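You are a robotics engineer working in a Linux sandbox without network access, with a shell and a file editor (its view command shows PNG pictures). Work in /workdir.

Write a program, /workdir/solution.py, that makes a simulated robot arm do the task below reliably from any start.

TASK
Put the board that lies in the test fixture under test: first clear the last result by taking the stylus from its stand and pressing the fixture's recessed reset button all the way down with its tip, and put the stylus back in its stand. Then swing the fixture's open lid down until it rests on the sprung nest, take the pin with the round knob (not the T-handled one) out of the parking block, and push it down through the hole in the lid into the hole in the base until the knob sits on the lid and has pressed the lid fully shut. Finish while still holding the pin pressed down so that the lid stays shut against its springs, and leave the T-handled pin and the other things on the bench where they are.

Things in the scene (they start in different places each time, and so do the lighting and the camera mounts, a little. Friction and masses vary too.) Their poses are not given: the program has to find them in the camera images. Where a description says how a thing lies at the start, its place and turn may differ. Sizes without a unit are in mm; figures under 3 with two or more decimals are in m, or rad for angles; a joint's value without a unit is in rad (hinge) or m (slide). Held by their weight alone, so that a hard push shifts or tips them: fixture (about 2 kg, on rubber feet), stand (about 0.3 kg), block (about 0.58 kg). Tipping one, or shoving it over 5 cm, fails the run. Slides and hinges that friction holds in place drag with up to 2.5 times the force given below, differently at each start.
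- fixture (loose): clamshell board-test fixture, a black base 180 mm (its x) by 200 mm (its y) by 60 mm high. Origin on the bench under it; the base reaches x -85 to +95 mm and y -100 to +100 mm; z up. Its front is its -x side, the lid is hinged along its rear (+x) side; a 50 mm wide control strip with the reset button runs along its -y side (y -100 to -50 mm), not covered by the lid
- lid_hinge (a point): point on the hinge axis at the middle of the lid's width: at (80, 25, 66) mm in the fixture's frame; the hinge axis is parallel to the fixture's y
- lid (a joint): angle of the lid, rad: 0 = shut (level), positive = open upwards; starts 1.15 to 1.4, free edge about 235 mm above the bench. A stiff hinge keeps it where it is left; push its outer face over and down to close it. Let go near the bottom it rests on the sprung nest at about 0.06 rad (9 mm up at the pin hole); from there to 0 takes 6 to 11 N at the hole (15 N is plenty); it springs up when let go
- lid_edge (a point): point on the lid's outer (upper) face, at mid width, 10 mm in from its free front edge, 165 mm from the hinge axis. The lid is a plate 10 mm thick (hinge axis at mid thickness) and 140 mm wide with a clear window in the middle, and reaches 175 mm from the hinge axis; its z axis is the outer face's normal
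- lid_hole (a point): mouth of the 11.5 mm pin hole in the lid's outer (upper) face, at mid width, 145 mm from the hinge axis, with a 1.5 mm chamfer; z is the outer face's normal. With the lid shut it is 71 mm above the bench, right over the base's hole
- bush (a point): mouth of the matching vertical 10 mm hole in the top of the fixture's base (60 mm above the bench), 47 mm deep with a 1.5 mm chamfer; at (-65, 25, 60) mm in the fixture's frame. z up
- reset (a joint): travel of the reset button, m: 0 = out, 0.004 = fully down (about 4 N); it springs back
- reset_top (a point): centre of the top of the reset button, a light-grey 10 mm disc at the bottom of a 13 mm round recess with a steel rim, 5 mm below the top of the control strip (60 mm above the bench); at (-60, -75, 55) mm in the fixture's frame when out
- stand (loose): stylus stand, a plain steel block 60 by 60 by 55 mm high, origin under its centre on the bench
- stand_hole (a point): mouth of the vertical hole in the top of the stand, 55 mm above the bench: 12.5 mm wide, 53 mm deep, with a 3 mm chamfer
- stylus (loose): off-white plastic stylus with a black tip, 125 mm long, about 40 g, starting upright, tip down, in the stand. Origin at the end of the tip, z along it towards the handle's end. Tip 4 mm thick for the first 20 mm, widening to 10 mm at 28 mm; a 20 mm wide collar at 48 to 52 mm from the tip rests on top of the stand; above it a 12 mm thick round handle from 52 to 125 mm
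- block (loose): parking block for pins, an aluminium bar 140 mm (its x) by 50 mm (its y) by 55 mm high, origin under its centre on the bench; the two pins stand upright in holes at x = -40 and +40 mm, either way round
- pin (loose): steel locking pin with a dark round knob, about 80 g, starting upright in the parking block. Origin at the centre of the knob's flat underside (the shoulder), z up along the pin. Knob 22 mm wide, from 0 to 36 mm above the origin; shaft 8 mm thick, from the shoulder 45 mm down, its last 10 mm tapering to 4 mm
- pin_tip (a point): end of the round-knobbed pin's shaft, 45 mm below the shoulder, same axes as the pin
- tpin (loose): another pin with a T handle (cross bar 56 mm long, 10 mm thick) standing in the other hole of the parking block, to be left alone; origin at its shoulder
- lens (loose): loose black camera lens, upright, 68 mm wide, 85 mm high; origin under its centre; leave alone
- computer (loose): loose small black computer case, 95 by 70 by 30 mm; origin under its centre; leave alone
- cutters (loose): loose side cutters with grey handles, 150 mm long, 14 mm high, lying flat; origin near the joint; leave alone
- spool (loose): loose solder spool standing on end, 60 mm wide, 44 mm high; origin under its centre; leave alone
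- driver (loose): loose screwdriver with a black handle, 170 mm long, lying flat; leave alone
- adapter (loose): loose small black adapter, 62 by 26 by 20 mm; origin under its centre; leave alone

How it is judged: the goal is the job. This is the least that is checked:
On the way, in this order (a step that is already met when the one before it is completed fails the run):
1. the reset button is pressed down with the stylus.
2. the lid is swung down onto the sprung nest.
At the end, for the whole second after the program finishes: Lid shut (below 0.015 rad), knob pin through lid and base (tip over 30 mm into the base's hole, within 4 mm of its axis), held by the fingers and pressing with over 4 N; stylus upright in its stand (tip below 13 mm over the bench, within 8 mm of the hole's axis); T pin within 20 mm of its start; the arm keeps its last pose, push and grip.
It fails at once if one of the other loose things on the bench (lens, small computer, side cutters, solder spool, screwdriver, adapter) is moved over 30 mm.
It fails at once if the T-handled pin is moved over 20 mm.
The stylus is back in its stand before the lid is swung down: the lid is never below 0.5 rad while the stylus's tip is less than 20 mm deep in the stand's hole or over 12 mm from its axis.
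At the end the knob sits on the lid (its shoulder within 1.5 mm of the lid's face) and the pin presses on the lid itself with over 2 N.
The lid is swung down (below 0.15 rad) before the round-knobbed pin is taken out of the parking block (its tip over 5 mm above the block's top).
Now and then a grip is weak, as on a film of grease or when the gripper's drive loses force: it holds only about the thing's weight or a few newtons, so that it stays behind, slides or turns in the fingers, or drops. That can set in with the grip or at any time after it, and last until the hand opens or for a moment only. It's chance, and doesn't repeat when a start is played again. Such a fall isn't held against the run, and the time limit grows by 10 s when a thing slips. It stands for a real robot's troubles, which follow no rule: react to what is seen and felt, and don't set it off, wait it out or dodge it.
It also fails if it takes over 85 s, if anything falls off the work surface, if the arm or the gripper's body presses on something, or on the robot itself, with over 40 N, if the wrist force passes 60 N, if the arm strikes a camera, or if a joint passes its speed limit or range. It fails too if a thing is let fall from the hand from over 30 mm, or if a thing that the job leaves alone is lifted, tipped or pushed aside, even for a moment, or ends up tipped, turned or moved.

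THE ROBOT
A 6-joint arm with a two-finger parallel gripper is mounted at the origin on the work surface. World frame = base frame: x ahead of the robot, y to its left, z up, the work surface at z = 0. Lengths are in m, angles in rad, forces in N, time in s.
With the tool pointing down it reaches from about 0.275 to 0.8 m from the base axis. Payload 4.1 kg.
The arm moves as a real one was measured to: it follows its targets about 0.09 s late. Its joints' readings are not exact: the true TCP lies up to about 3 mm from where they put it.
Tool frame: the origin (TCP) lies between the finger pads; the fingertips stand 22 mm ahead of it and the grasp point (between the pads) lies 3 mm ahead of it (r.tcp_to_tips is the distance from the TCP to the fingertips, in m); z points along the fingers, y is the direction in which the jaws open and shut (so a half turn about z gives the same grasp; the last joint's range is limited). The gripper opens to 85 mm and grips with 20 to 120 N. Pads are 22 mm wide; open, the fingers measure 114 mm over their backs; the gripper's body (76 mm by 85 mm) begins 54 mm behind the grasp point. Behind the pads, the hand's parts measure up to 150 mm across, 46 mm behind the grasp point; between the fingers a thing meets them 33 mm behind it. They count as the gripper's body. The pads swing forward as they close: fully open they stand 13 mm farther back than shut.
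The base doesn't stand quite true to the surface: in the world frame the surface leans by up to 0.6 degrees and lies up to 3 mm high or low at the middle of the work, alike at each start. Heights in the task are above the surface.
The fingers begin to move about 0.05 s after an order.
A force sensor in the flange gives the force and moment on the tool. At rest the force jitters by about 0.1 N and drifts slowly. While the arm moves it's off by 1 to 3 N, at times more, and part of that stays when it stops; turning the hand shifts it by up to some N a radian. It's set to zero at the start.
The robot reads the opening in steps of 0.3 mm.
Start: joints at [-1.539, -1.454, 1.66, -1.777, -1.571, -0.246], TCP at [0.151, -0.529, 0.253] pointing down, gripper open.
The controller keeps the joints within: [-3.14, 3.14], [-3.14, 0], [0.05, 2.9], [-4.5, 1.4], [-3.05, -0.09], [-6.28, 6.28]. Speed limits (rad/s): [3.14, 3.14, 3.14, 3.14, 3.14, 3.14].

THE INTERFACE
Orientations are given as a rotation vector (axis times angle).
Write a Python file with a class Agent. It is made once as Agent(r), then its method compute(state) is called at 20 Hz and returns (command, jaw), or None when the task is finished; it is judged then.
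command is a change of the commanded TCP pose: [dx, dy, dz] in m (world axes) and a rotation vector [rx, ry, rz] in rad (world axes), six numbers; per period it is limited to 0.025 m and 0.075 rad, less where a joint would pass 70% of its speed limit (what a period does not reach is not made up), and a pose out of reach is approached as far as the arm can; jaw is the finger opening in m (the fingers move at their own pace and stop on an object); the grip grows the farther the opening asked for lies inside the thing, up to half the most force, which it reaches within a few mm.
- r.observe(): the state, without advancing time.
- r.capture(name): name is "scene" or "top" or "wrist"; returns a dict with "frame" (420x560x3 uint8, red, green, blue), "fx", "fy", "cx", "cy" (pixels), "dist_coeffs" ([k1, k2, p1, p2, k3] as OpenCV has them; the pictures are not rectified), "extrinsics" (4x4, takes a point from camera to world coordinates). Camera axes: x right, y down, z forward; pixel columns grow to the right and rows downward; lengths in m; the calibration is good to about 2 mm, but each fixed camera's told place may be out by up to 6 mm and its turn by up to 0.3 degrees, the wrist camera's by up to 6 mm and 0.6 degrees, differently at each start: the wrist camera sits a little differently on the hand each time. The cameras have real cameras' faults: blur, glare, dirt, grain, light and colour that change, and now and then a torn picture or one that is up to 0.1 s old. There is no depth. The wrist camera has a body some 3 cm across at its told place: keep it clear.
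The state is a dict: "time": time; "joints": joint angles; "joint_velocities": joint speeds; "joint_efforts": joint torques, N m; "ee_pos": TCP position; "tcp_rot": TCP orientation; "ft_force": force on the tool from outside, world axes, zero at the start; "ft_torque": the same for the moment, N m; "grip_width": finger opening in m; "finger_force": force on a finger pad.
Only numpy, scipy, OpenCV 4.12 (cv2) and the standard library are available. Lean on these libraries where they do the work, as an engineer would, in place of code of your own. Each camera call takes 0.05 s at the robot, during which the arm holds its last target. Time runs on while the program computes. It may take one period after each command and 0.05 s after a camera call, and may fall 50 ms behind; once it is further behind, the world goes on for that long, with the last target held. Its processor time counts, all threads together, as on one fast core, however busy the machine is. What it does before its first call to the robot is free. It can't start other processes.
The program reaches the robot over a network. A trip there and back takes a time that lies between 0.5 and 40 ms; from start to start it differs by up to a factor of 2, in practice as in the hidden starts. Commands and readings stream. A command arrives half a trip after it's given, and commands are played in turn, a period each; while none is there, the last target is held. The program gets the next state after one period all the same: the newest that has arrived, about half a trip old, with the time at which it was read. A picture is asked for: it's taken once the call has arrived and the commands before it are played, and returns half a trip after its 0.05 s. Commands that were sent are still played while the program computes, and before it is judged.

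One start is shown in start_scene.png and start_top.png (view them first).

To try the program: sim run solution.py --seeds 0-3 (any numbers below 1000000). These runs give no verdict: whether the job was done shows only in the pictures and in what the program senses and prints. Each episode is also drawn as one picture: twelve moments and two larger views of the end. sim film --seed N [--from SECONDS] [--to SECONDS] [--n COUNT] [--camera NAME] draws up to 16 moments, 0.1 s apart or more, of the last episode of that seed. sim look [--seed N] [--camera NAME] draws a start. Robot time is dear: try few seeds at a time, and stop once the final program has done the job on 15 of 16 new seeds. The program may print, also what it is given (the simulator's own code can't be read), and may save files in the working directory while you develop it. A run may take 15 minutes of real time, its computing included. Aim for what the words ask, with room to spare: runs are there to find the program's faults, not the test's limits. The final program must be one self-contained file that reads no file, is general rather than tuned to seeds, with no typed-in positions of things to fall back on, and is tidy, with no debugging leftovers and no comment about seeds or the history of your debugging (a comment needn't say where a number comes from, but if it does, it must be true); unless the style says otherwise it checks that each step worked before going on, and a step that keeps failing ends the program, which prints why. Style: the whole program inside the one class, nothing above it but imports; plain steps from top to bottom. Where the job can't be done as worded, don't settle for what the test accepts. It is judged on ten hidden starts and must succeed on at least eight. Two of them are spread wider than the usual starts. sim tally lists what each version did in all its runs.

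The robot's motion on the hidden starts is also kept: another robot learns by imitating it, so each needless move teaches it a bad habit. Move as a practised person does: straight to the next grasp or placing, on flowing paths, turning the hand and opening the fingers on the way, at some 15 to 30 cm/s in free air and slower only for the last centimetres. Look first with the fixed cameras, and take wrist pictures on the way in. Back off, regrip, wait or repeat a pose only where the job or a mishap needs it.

View /workdir/start_scene.png

View /workdir/start_top.png

```bash
cd /workdir; ls -la; sim --help; sim run --help; sim look --help; sim film --help; nproc; python3 -V; python3 -c "import matplotlib"
```

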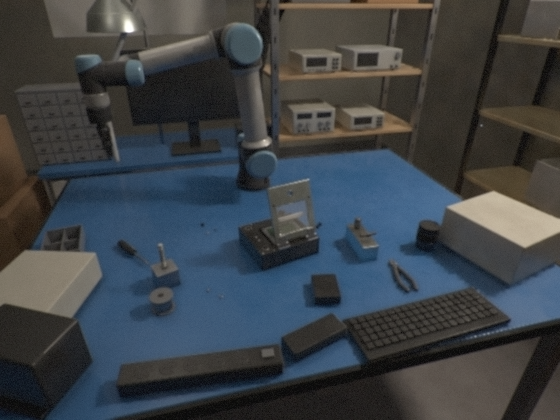

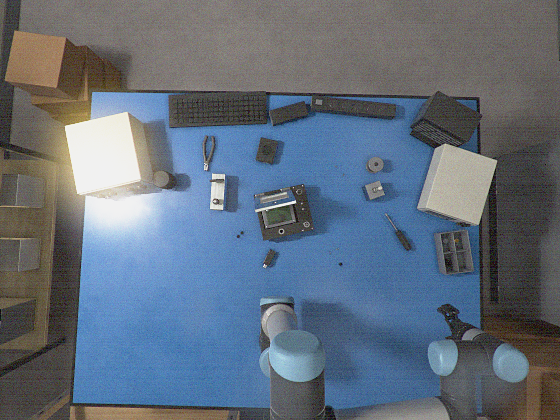

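```text
total 836
drwxr-xr-x  3 agent agent   4096 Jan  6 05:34 .
drwxr-xr-x 23 root  root    4096 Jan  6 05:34 ..
drwxr-xr-x  2 agent agent   4096 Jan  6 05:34 pics
-rw-r--r--  1 agent agent 343525 Jan  1  1970 start_scene.png
-rw-r--r--  1 agent agent 498891 Jan  1  1970 start_top.png
usage: sim [-h] {run,look,film,tally} ...

positional arguments:
  {run,look,film,tally}

options:
  -h, --help            show this help message and exit
usage: sim run [-h] [--seeds SEEDS] [--film] program

positional arguments:
  program

options:
  -h, --help     show this help message and exit
  --seeds SEEDS
  --film
usage: sim look [-h] [--seed SEED] [--camera CAMERA]

options:
  -h, --help       show this help message and exit
  --seed SEED
  --camera CAMERA
usage: sim film [-h] [--seed SEED] [--from START] [--to STOP] [--n N]
                [--camera CAMERA]

options:
  -h, --help       show this help message and exit
  --seed SEED
  --from START
  --to STOP
  --n N
  --camera CAMERA
4
Python 3.13.15
Traceback (most recent call last):
  File "<string>", line 1, in <module>
    import matplotlib
ModuleNotFoundError: No module named 'matplotlib'
```

```bash
cd /workdir; ls pics; sim tally; for s in 0 1 2; do sim look --seed $s --camera top; done; sim look --seed 0 --camera wrist; sim look --seed 1; ls -la pics
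```

```text
no runs yet
picture: /workdir/pics/look_1.png
picture: /workdir/pics/look_2.png
picture: /workdir/pics/look_3.png
picture: /workdir/pics/look_4.png
picture: /workdir/pics/look_5.png
total 1800
drwxr-xr-x 2 agent agent   4096 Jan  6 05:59 .
drwxr-xr-x 3 agent agent   4096 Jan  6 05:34 ..
-rw-r--r-- 1 agent agent 312305 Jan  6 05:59 look_1.png
-rw-r--r-- 1 agent agent 326579 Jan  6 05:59 look_2.png
-rw-r--r-- 1 agent agent 512130 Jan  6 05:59 look_3.png
-rw-r--r-- 1 agent agent 312587 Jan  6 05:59 look_4.png
-rw-r--r-- 1 agent agent 358958 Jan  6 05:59 look_5.png
```

```bash
cd /workdir; mkdir -p dev data; cat > dev/grab.py <<'E'
import numpy as np, pickle, os, time
class Agent:
    def __init__(s,r):
        s.r=r
        d={'state':r.observe()}
        for n in ('top','scene','wrist'):
            d[n]=[r.capture(n) for _ in range(3)]
        k=len([f for f in os.listdir('data') if f.startswith('s_')])
        pickle.dump(d,open('data/s_%03d.pkl'%k,'wb'))
        if k<2:
            np.set_printoptions(precision=4,suppress=True)
            print(d['state'],[a for a in dir(r) if a[0]!='_'],r.tcp_to_tips, r.observe()['time'])
            for n in ('top','scene','wrist'):
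                print(n,{a:b for a,b in d[n][0].items() if a!='frame'})
    def compute(s,st): return None
E
time sim run dev/grab.py --seeds 0-1; ls data pics
```

```bash
cd /workdir; python3 -c "
import cv2,numpy as np
a=[cv2.imread('pics/look_%d.png'%i) for i in range(1,6)]
print([x.shape for x in a])
cv2.imwrite('v.png',np.vstack([np.hstack(a[:3]),np.hstack(a[3:]+[a[0]*0])]))"
```

View /workdir/v.png

```text
seed 0: ran (1.79 s)
  peaks (forces smoothed over 0.04 s; joint_speed as a share of its limit): {'wrist_N': 0.02, 'joint_speed': 0.0}
  printed:
    {'time': 0.0, 'joints': array([-1.5391, -1.4535,  1.66  , -1.7773, -1.5708, -0.2461]), 'joint_velocities': array([ 0.0007,  0.    , -0.0006, -0.0004, -0.0002, -0.0002]), 'joint_efforts': array([  0.0168, -27.6788, -22.6799,  -2.5725,  -0.0169,   0.0202]), 'ee_pos': array([ 0.1508, -0.5289,  0.2533]), 'tcp_rot': array([-2.5076,  1.8924,  0.    ]), 'ft_force': array([0., 0., 0.]), 'ft_torque': array([-0.    , -0.0006,  0.0004]), 'finger_force': 0.0, 'grip_width': 0.085272} ['MotionError', 'capture', 'observe', 'tcp_to_tips'] 0.022 0.4917
    top {'fx': 320.88875, 'fy': 320.94125, 'cx': 280.62, 'cy': 202.71, 'dist_coeffs': array([-0.0328,  0.0366, -0.0002,  0.    , -0.0126]), 'extrinsics': array([[-0.0073, -0.9951,  0.0991,  0.4377],
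           [-1.    ,  0.0075,  0.0011, -0.0246],
           [-0.0018, -0.0991, -0.9951,  1.2866],
           [ 0.    ,  0.    ,  0.    ,  1.    ]])}
    scene {'fx': 376.075, 'fy': 375.90000000000003, 'cx': 280.375, 'cy': 209.85, 'dist_coeffs': array([-0.028 ,  0.0185,  0.    ,  0.    ,  0.    ]), 'extrinsics': array([[ 0.2581,  0.4934, -0.8306,  1.4712],
           [ 0.9661, -0.124 ,  0.2265, -0.2623],
           [ 0.0088, -0.8609, -0.5087,  0.7181],
           [ 0.    ,  0.    ,  0.    ,  1.    ]])}
    wrist {'fx': 204.45074135090613, 'fy': 204.0009884678748, 'cx': 283.25716639209224, 'cy': 213.40939044481053, 'dist_coeffs': array([0., 0., 0., 0., 0.]), 'extrinsics': array([[-0.9616, -0.2632, -0.0777,  0.1919],
           [-0.2744,  0.9213,  0.2756, -0.5927],
           [-0.001 ,  0.2863, -0.9581,  0.3735],
           [ 0.    ,  0.    ,  0.    ,  1.    ]])}
seed 1: ran (1.79 s)
  peaks (forces smoothed over 0.04 s; joint_speed as a share of its limit): {'wrist_N': 0.02, 'joint_speed': 0.0}
  printed:
    {'time': 0.0, 'joints': array([-1.5391, -1.4535,  1.66  , -1.7773, -1.5708, -0.2461]), 'joint_velocities': array([ 0.0001,  0.0005, -0.0005, -0.0001,  0.0015,  0.0005]), 'joint_efforts': array([  0.0277, -27.7449, -22.6549,  -2.565 ,   0.0388,   0.0469]), 'ee_pos': array([ 0.1508, -0.5289,  0.2533]), 'tcp_rot': array([ 2.5076, -1.8925, -0.    ]), 'ft_force': array([0., 0., 0.]), 'ft_torque': array([0.0071, 0.0047, 0.0027]), 'finger_force': 0.0, 'grip_width': 0.085272} ['MotionError', 'capture', 'observe', 'tcp_to_tips'] 0.022 0.4917
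    top {'fx': 320.88875, 'fy': 320.94125, 'cx': 280.62, 'cy': 202.71, 'dist_coeffs': array([-0.0328,  0.0366, -0.0002,  0.    , -0.0126]), 'extrinsics': array([[-0.0201, -0.9939,  0.1085,  0.4202],
           [-0.9998,  0.0207,  0.0046, -0.0141],
           [-0.0068, -0.1084, -0.9941,  1.3077],
           [ 0.    ,  0.    ,  0.    ,  1.    ]])}
    scene {'fx': 376.075, 'fy': 375.90000000000003, 'cx': 280.375, 'cy': 209.85, 'dist_coeffs': array([-0.028 ,  0.0185,  0.    ,  0.    ,  0.    ]), 'extrinsics': array([[ 0.284 ,  0.4672, -0.8373,  1.4739],
           [ 0.9587, -0.1274,  0.2541, -0.2836],
           [ 0.0121, -0.8749, -0.4841,  0.6796],
           [ 0.    ,  0.    ,  0.    ,  1.    ]])}
    wrist {'fx': 204.45074135090613, 'fy': 204.0009884678748, 'cx': 283.25716639209224, 'cy': 213.40939044481053, 'dist_coeffs': array([0., 0., 0., 0., 0.]), 'extrinsics': array([[-0.9616, -0.2632, -0.0777,  0.1919],
           [-0.2744,  0.9213,  0.2756, -0.5927],
           [-0.001 ,  0.2863, -0.9581,  0.3735],
           [ 0.    ,  0.    ,  0.    ,  1.    ]])}
2 run
data:
s_000.pkl
s_001.pkl

pics:
look_1.png
look_2.png
look_3.png
look_4.png
look_5.png

real	0m6.608s
user	0m0.042s
sys	0m0.006s
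```

```text
[(420, 560, 3), (420, 560, 3), (420, 560, 3), (420, 560, 3), (420, 560, 3)]
```

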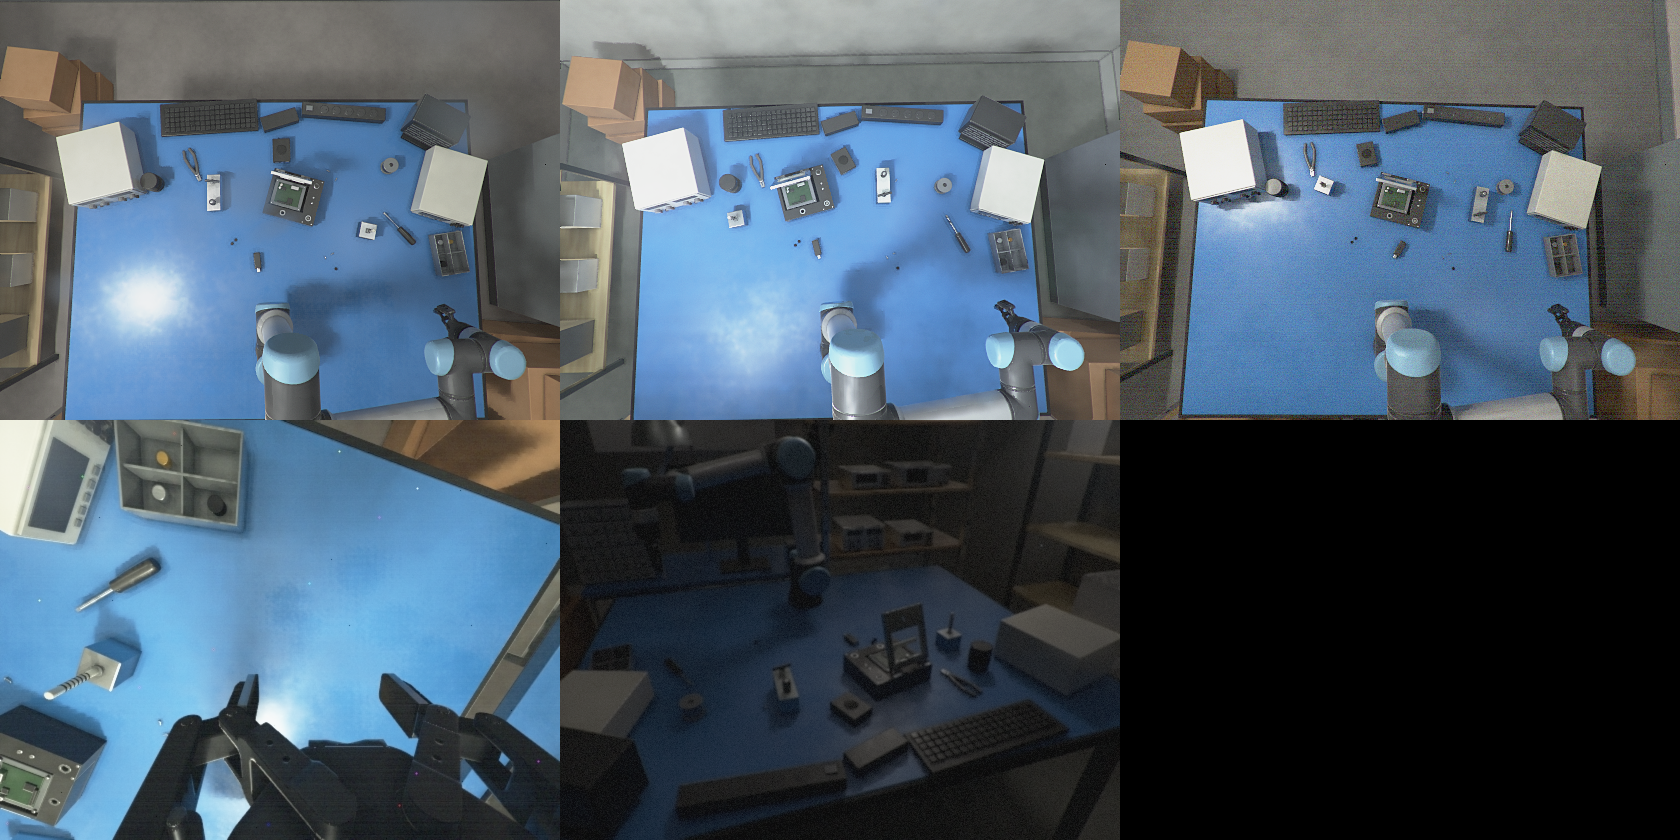

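```bash
cd /workdir; for s in $(seq 2 29); do sim run dev/grab.py --seeds $s >/dev/null; done; ls data | wc -l
cat > dev/common.py <<'E'
import numpy as np, cv2, pickle
from scipy.spatial.transform import Rotation as Rot
np.set_printoptions(precision=4,suppress=True,linewidth=160)
def load(k): return pickle.load(open('/workdir/data/s_%03d.pkl'%k,'rb'))
def proj(c,P):
    T=np.linalg.inv(c['extrinsics']);K=np.array([[c['fx'],0,c['cx']],[0,c['fy'],c['cy']],[0,0,1]])
    return cv2.projectPoints(np.asarray(P,float).reshape(-1,3),cv2.Rodrigues(T[:3,:3])[0],T[:3,3],K,np.array(c['dist_coeffs'],float))[0].reshape(-1,2)
def ortho(c,img,z,x0,x1,y0,y1,res):
    xs=np.arange(x1,x0,-res);ys=np.arange(y1,y0,-res)
    X,Y=np.meshgrid(xs,ys,indexing='ij')
    uv=proj(c,np.stack([X,Y,X*0+z],-1)).reshape(*X.shape,2).astype(np.float32)
    return cv2.remap(img,uv[...,0],uv[...,1],cv2.INTER_CUBIC)
def mont(ims,n):
    while len(ims)%n: ims=ims+[ims[0]*0]
    return np.vstack([np.hstack(ims[i:i+n]) for i in range(0,len(ims),n)])
def save(n,im): cv2.imwrite(n,np.clip(im,0,255).astype(np.uint8)[...,::-1])
E
cd dev; python3 -c "
from common import *
ims=[]
for k in range(30):
    d=load(k);c=d['top'][0]
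    im=np.median([x['frame'] for x in d['top']],0).astype(np.uint8)
    o=ortho(c,im,0.055,0.25,0.85,-0.55,0.55,0.002);cv2.putText(o,str(k),(5,290),0,0.7,(255,255,0),2);ims.append(o)
save('../v.png',mont(ims[:15],3));save('../v2.png',mont(ims[15:],3))
d=load(0);s=d['state'];T=np.eye(4);T[:3,:3]=Rot.from_rotvec(s['tcp_rot']).as_matrix();T[:3,3]=s['ee_pos'];print(T,np.linalg.inv(T)@d['wrist'][0]['extrinsics'])
"
```

View /workdir/v.png

View /workdir/v2.png

```text
30
[[ 0.2743 -0.9617 -0.      0.1508]
 [-0.9617 -0.2743  0.     -0.5289]
 [-0.     -0.     -1.      0.2533]
 [ 0.      0.      0.      1.    ]] [[ 0.0001 -0.9581 -0.2863  0.0726]
 [ 1.      0.0004 -0.0009 -0.022 ]
 [ 0.001  -0.2863  0.9581 -0.1202]
 [ 0.      0.      0.      1.    ]]
```

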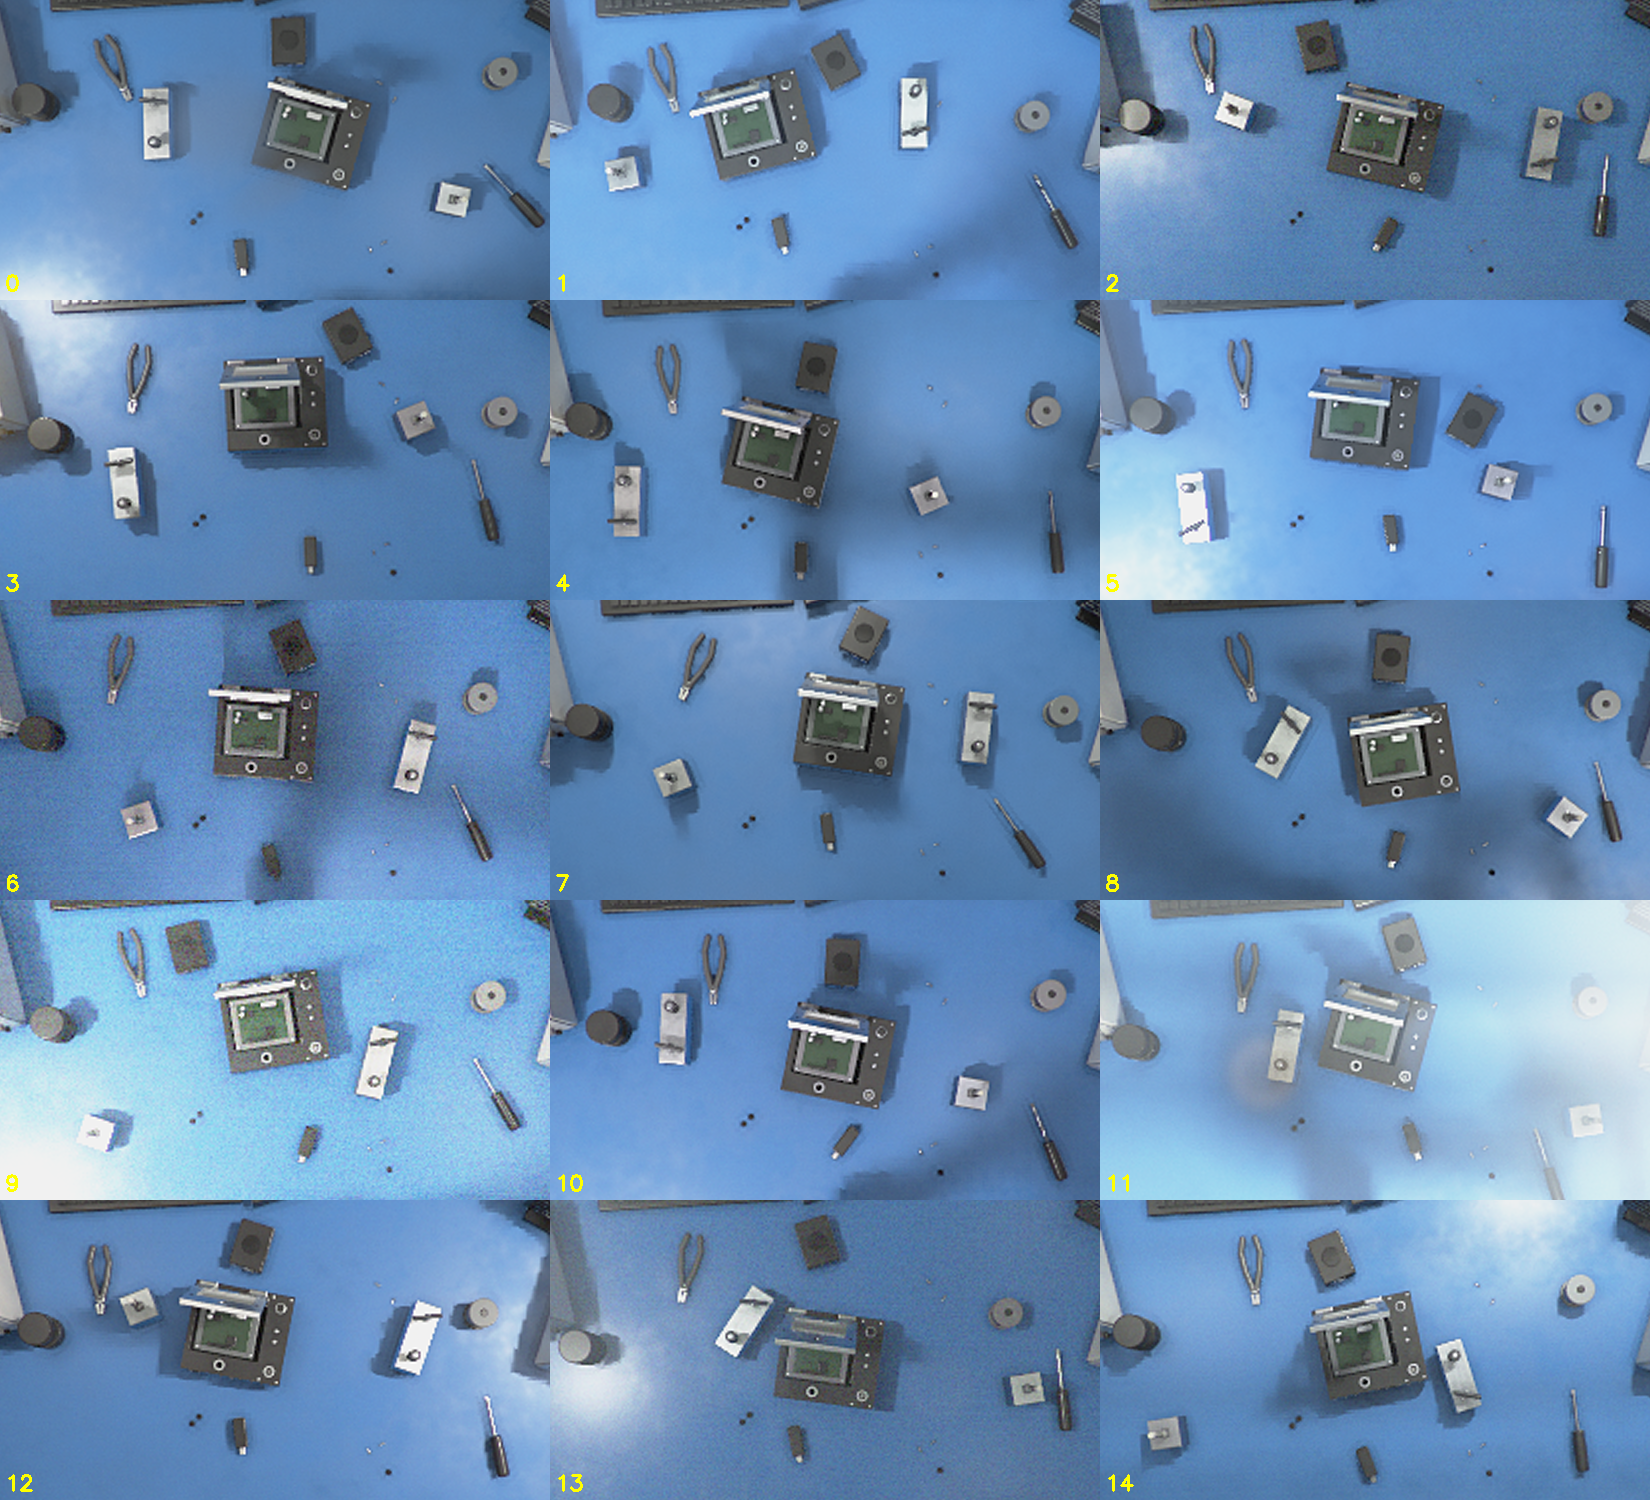

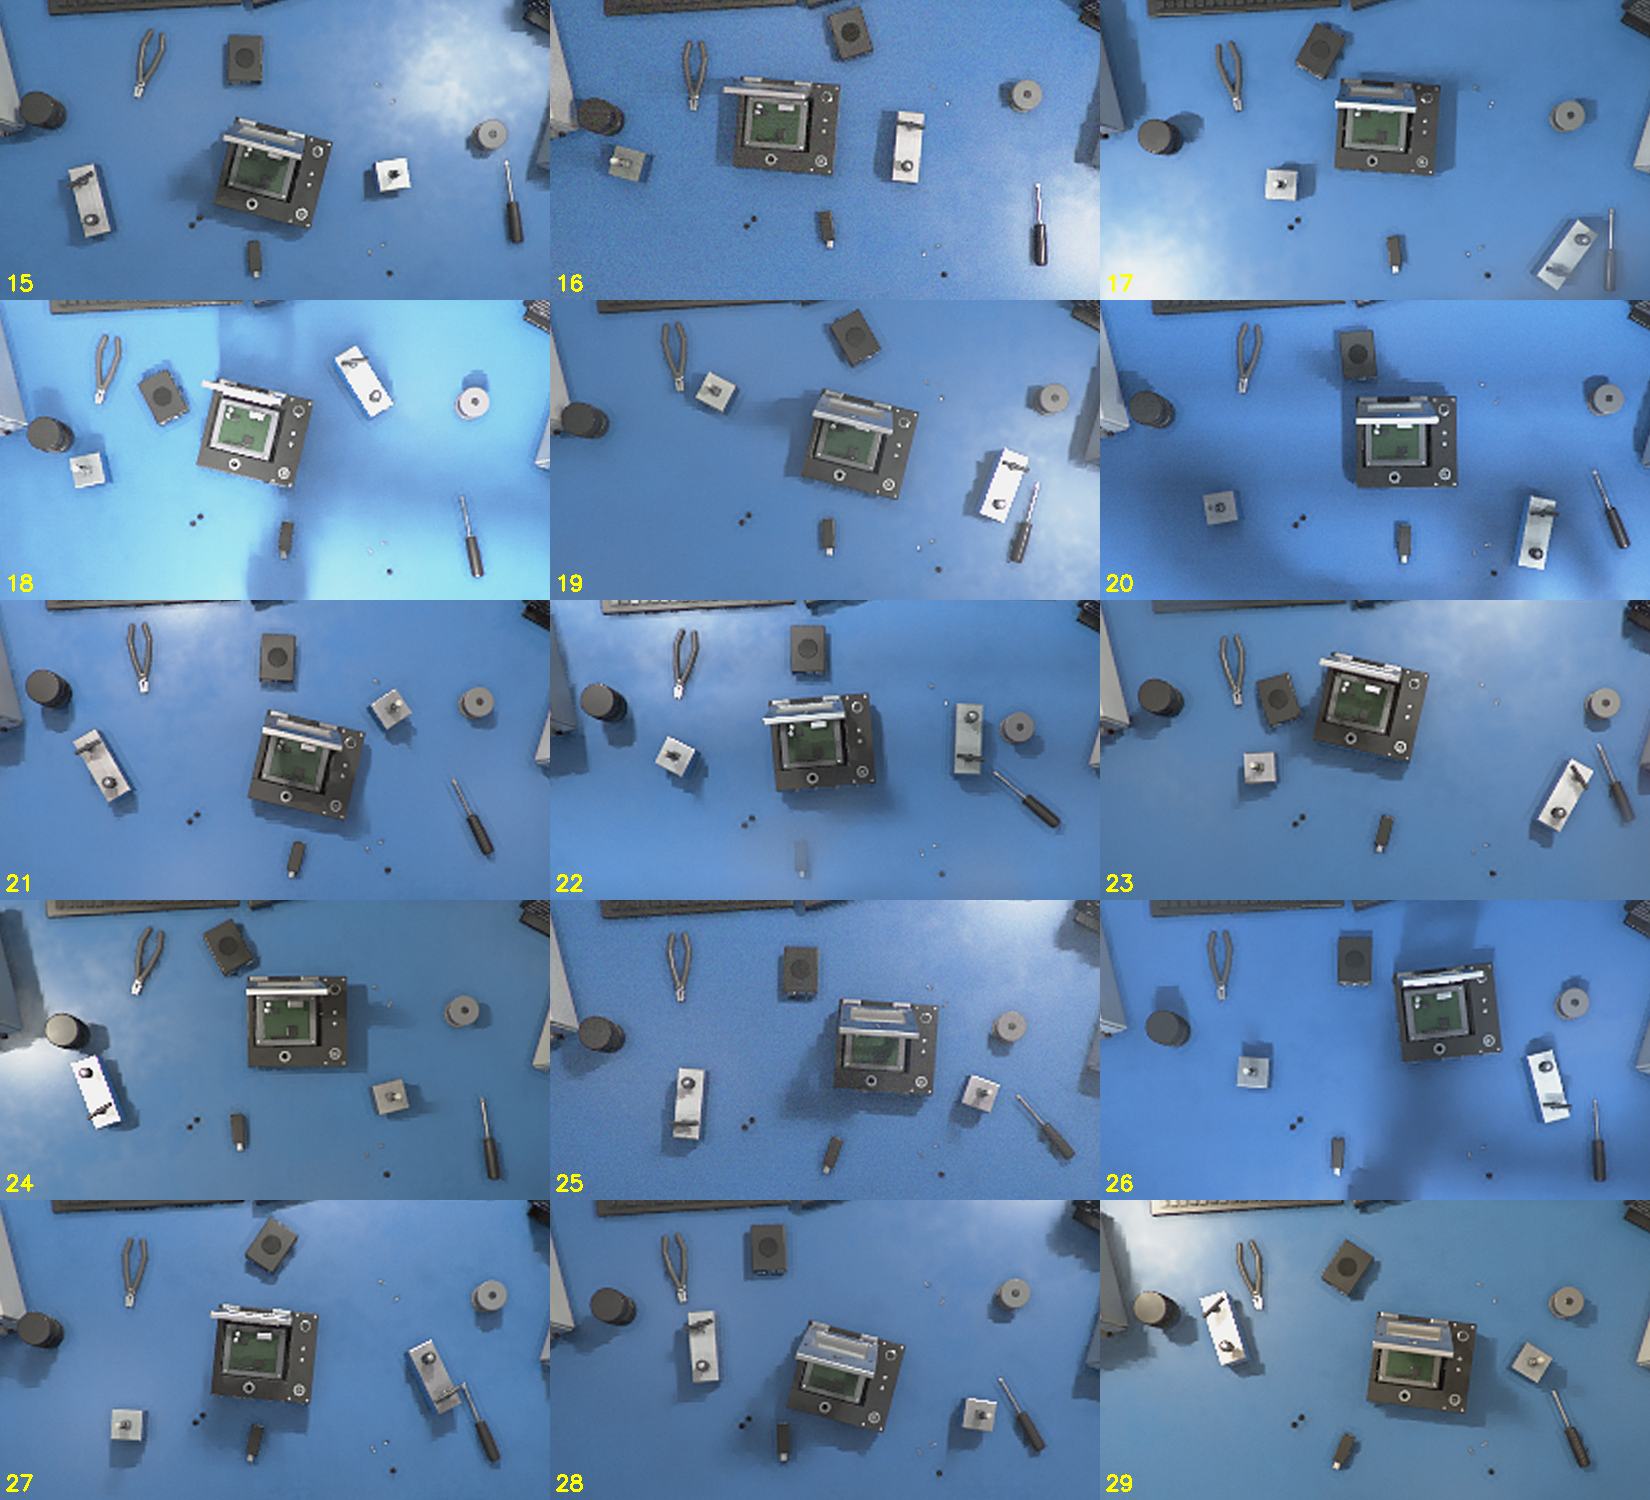

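```bash
cd /workdir/dev; python3 -c "
from common import *
ims=[];w=[]
for k in range(20):
    d=load(k)
    im=np.mean([x['frame'] for x in d['scene']],0)[160:340,90:490]
    ims.append(im*200/np.percentile(im,98))
    im=np.mean([x['frame'] for x in d['wrist']],0)[220:420,130:530]
    w.append(255*(im/255)**0.7)
save('../v.png',mont(ims,4));save('../v2.png',mont(w,4))
"
```

View /workdir/v.png

View /workdir/v2.png

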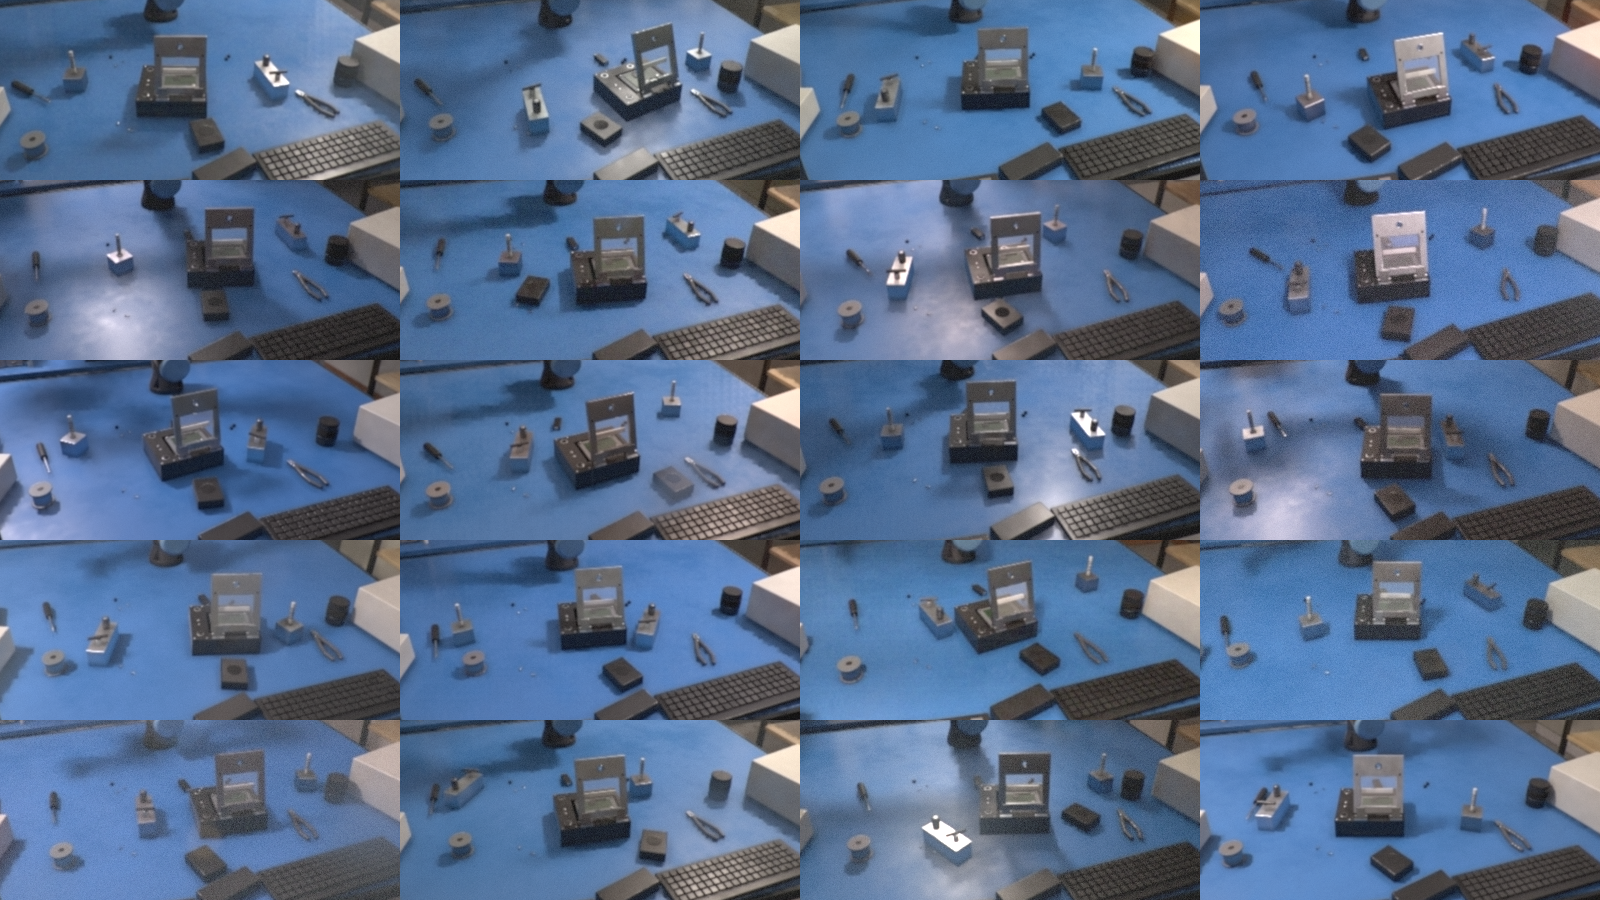

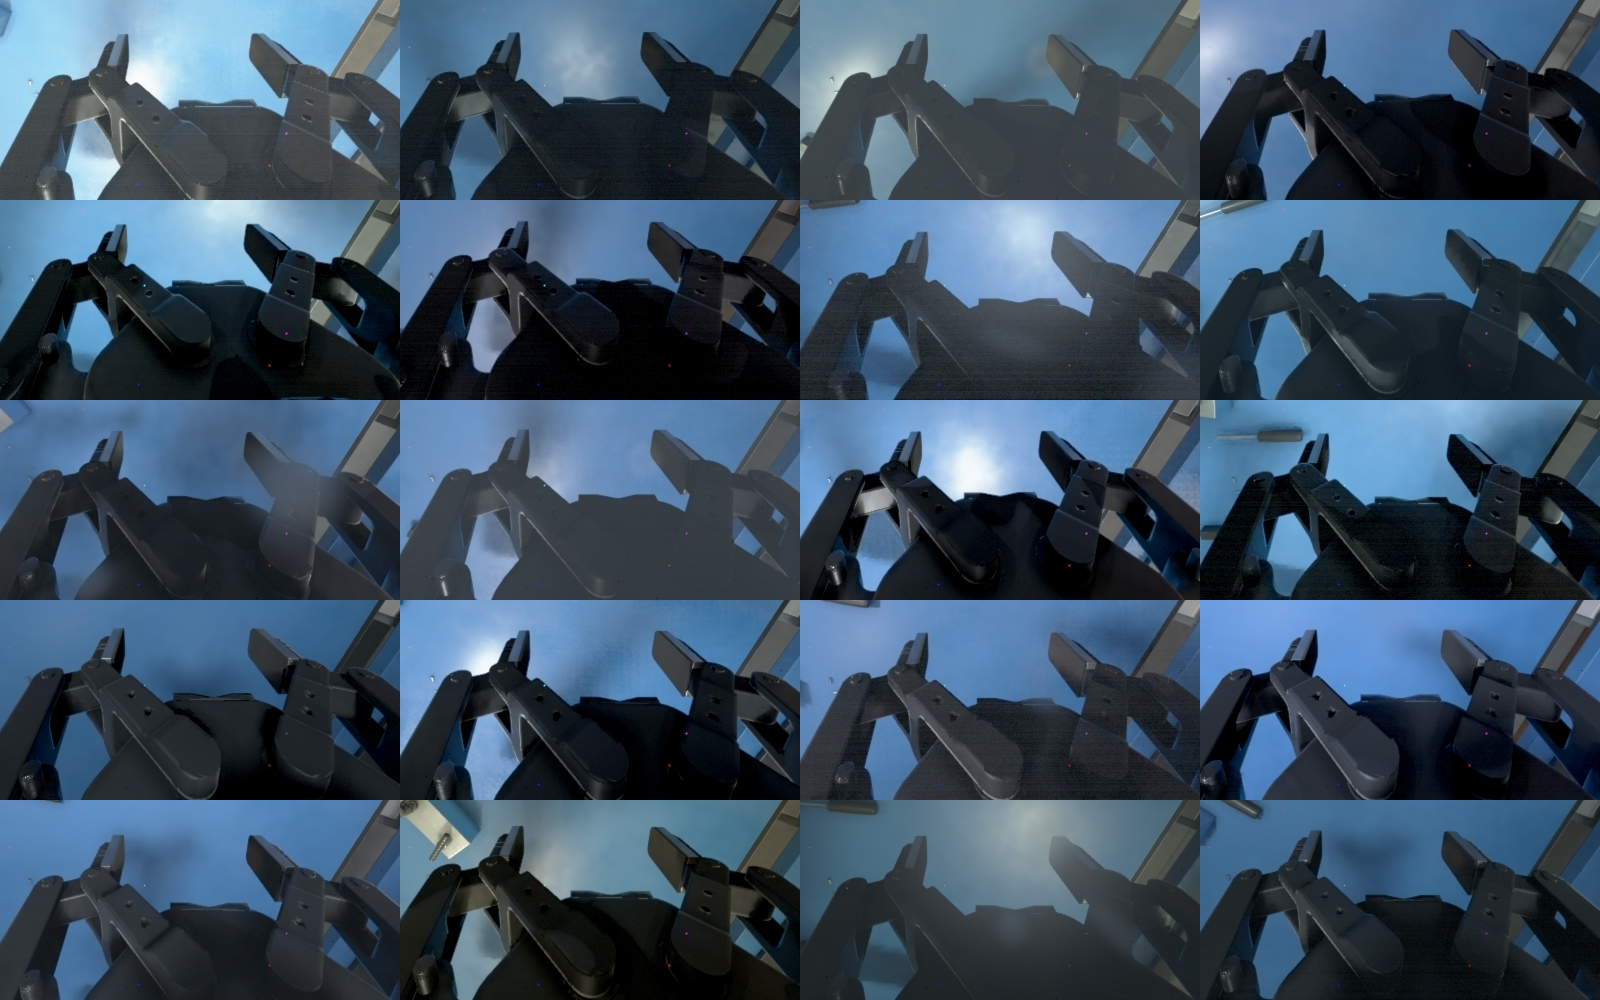

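```bash
cd /workdir/dev; python3 -c "
from common import *
w=[]
for k in (0,4,10,13):
    d=load(k);s=d['state'];R=Rot.from_rotvec(s['tcp_rot']).as_matrix();p=s['ee_pos'];c=d['wrist'][0]
    im=c['frame'][230:340,170:470].astype(float)
    im=cv2.resize(255*(im/255)**0.6,None,fx=5,fy=5,interpolation=cv2.INTER_CUBIC)
    for sy in (-1,1):
      for x in (-.011,.011):
        for z in (.009,.009-.0375):
          for y in (.0426,.0426+.007):
            u=proj(c,p+R@[x,sy*y,z])[0];cv2.circle(im,tuple(((u-[170,230]+.5)*5).astype(int)),2,(255,0,0),-1)
    w.append(im)
save('../v.png',mont(w[:3],1))
"
```

View /workdir/v.png

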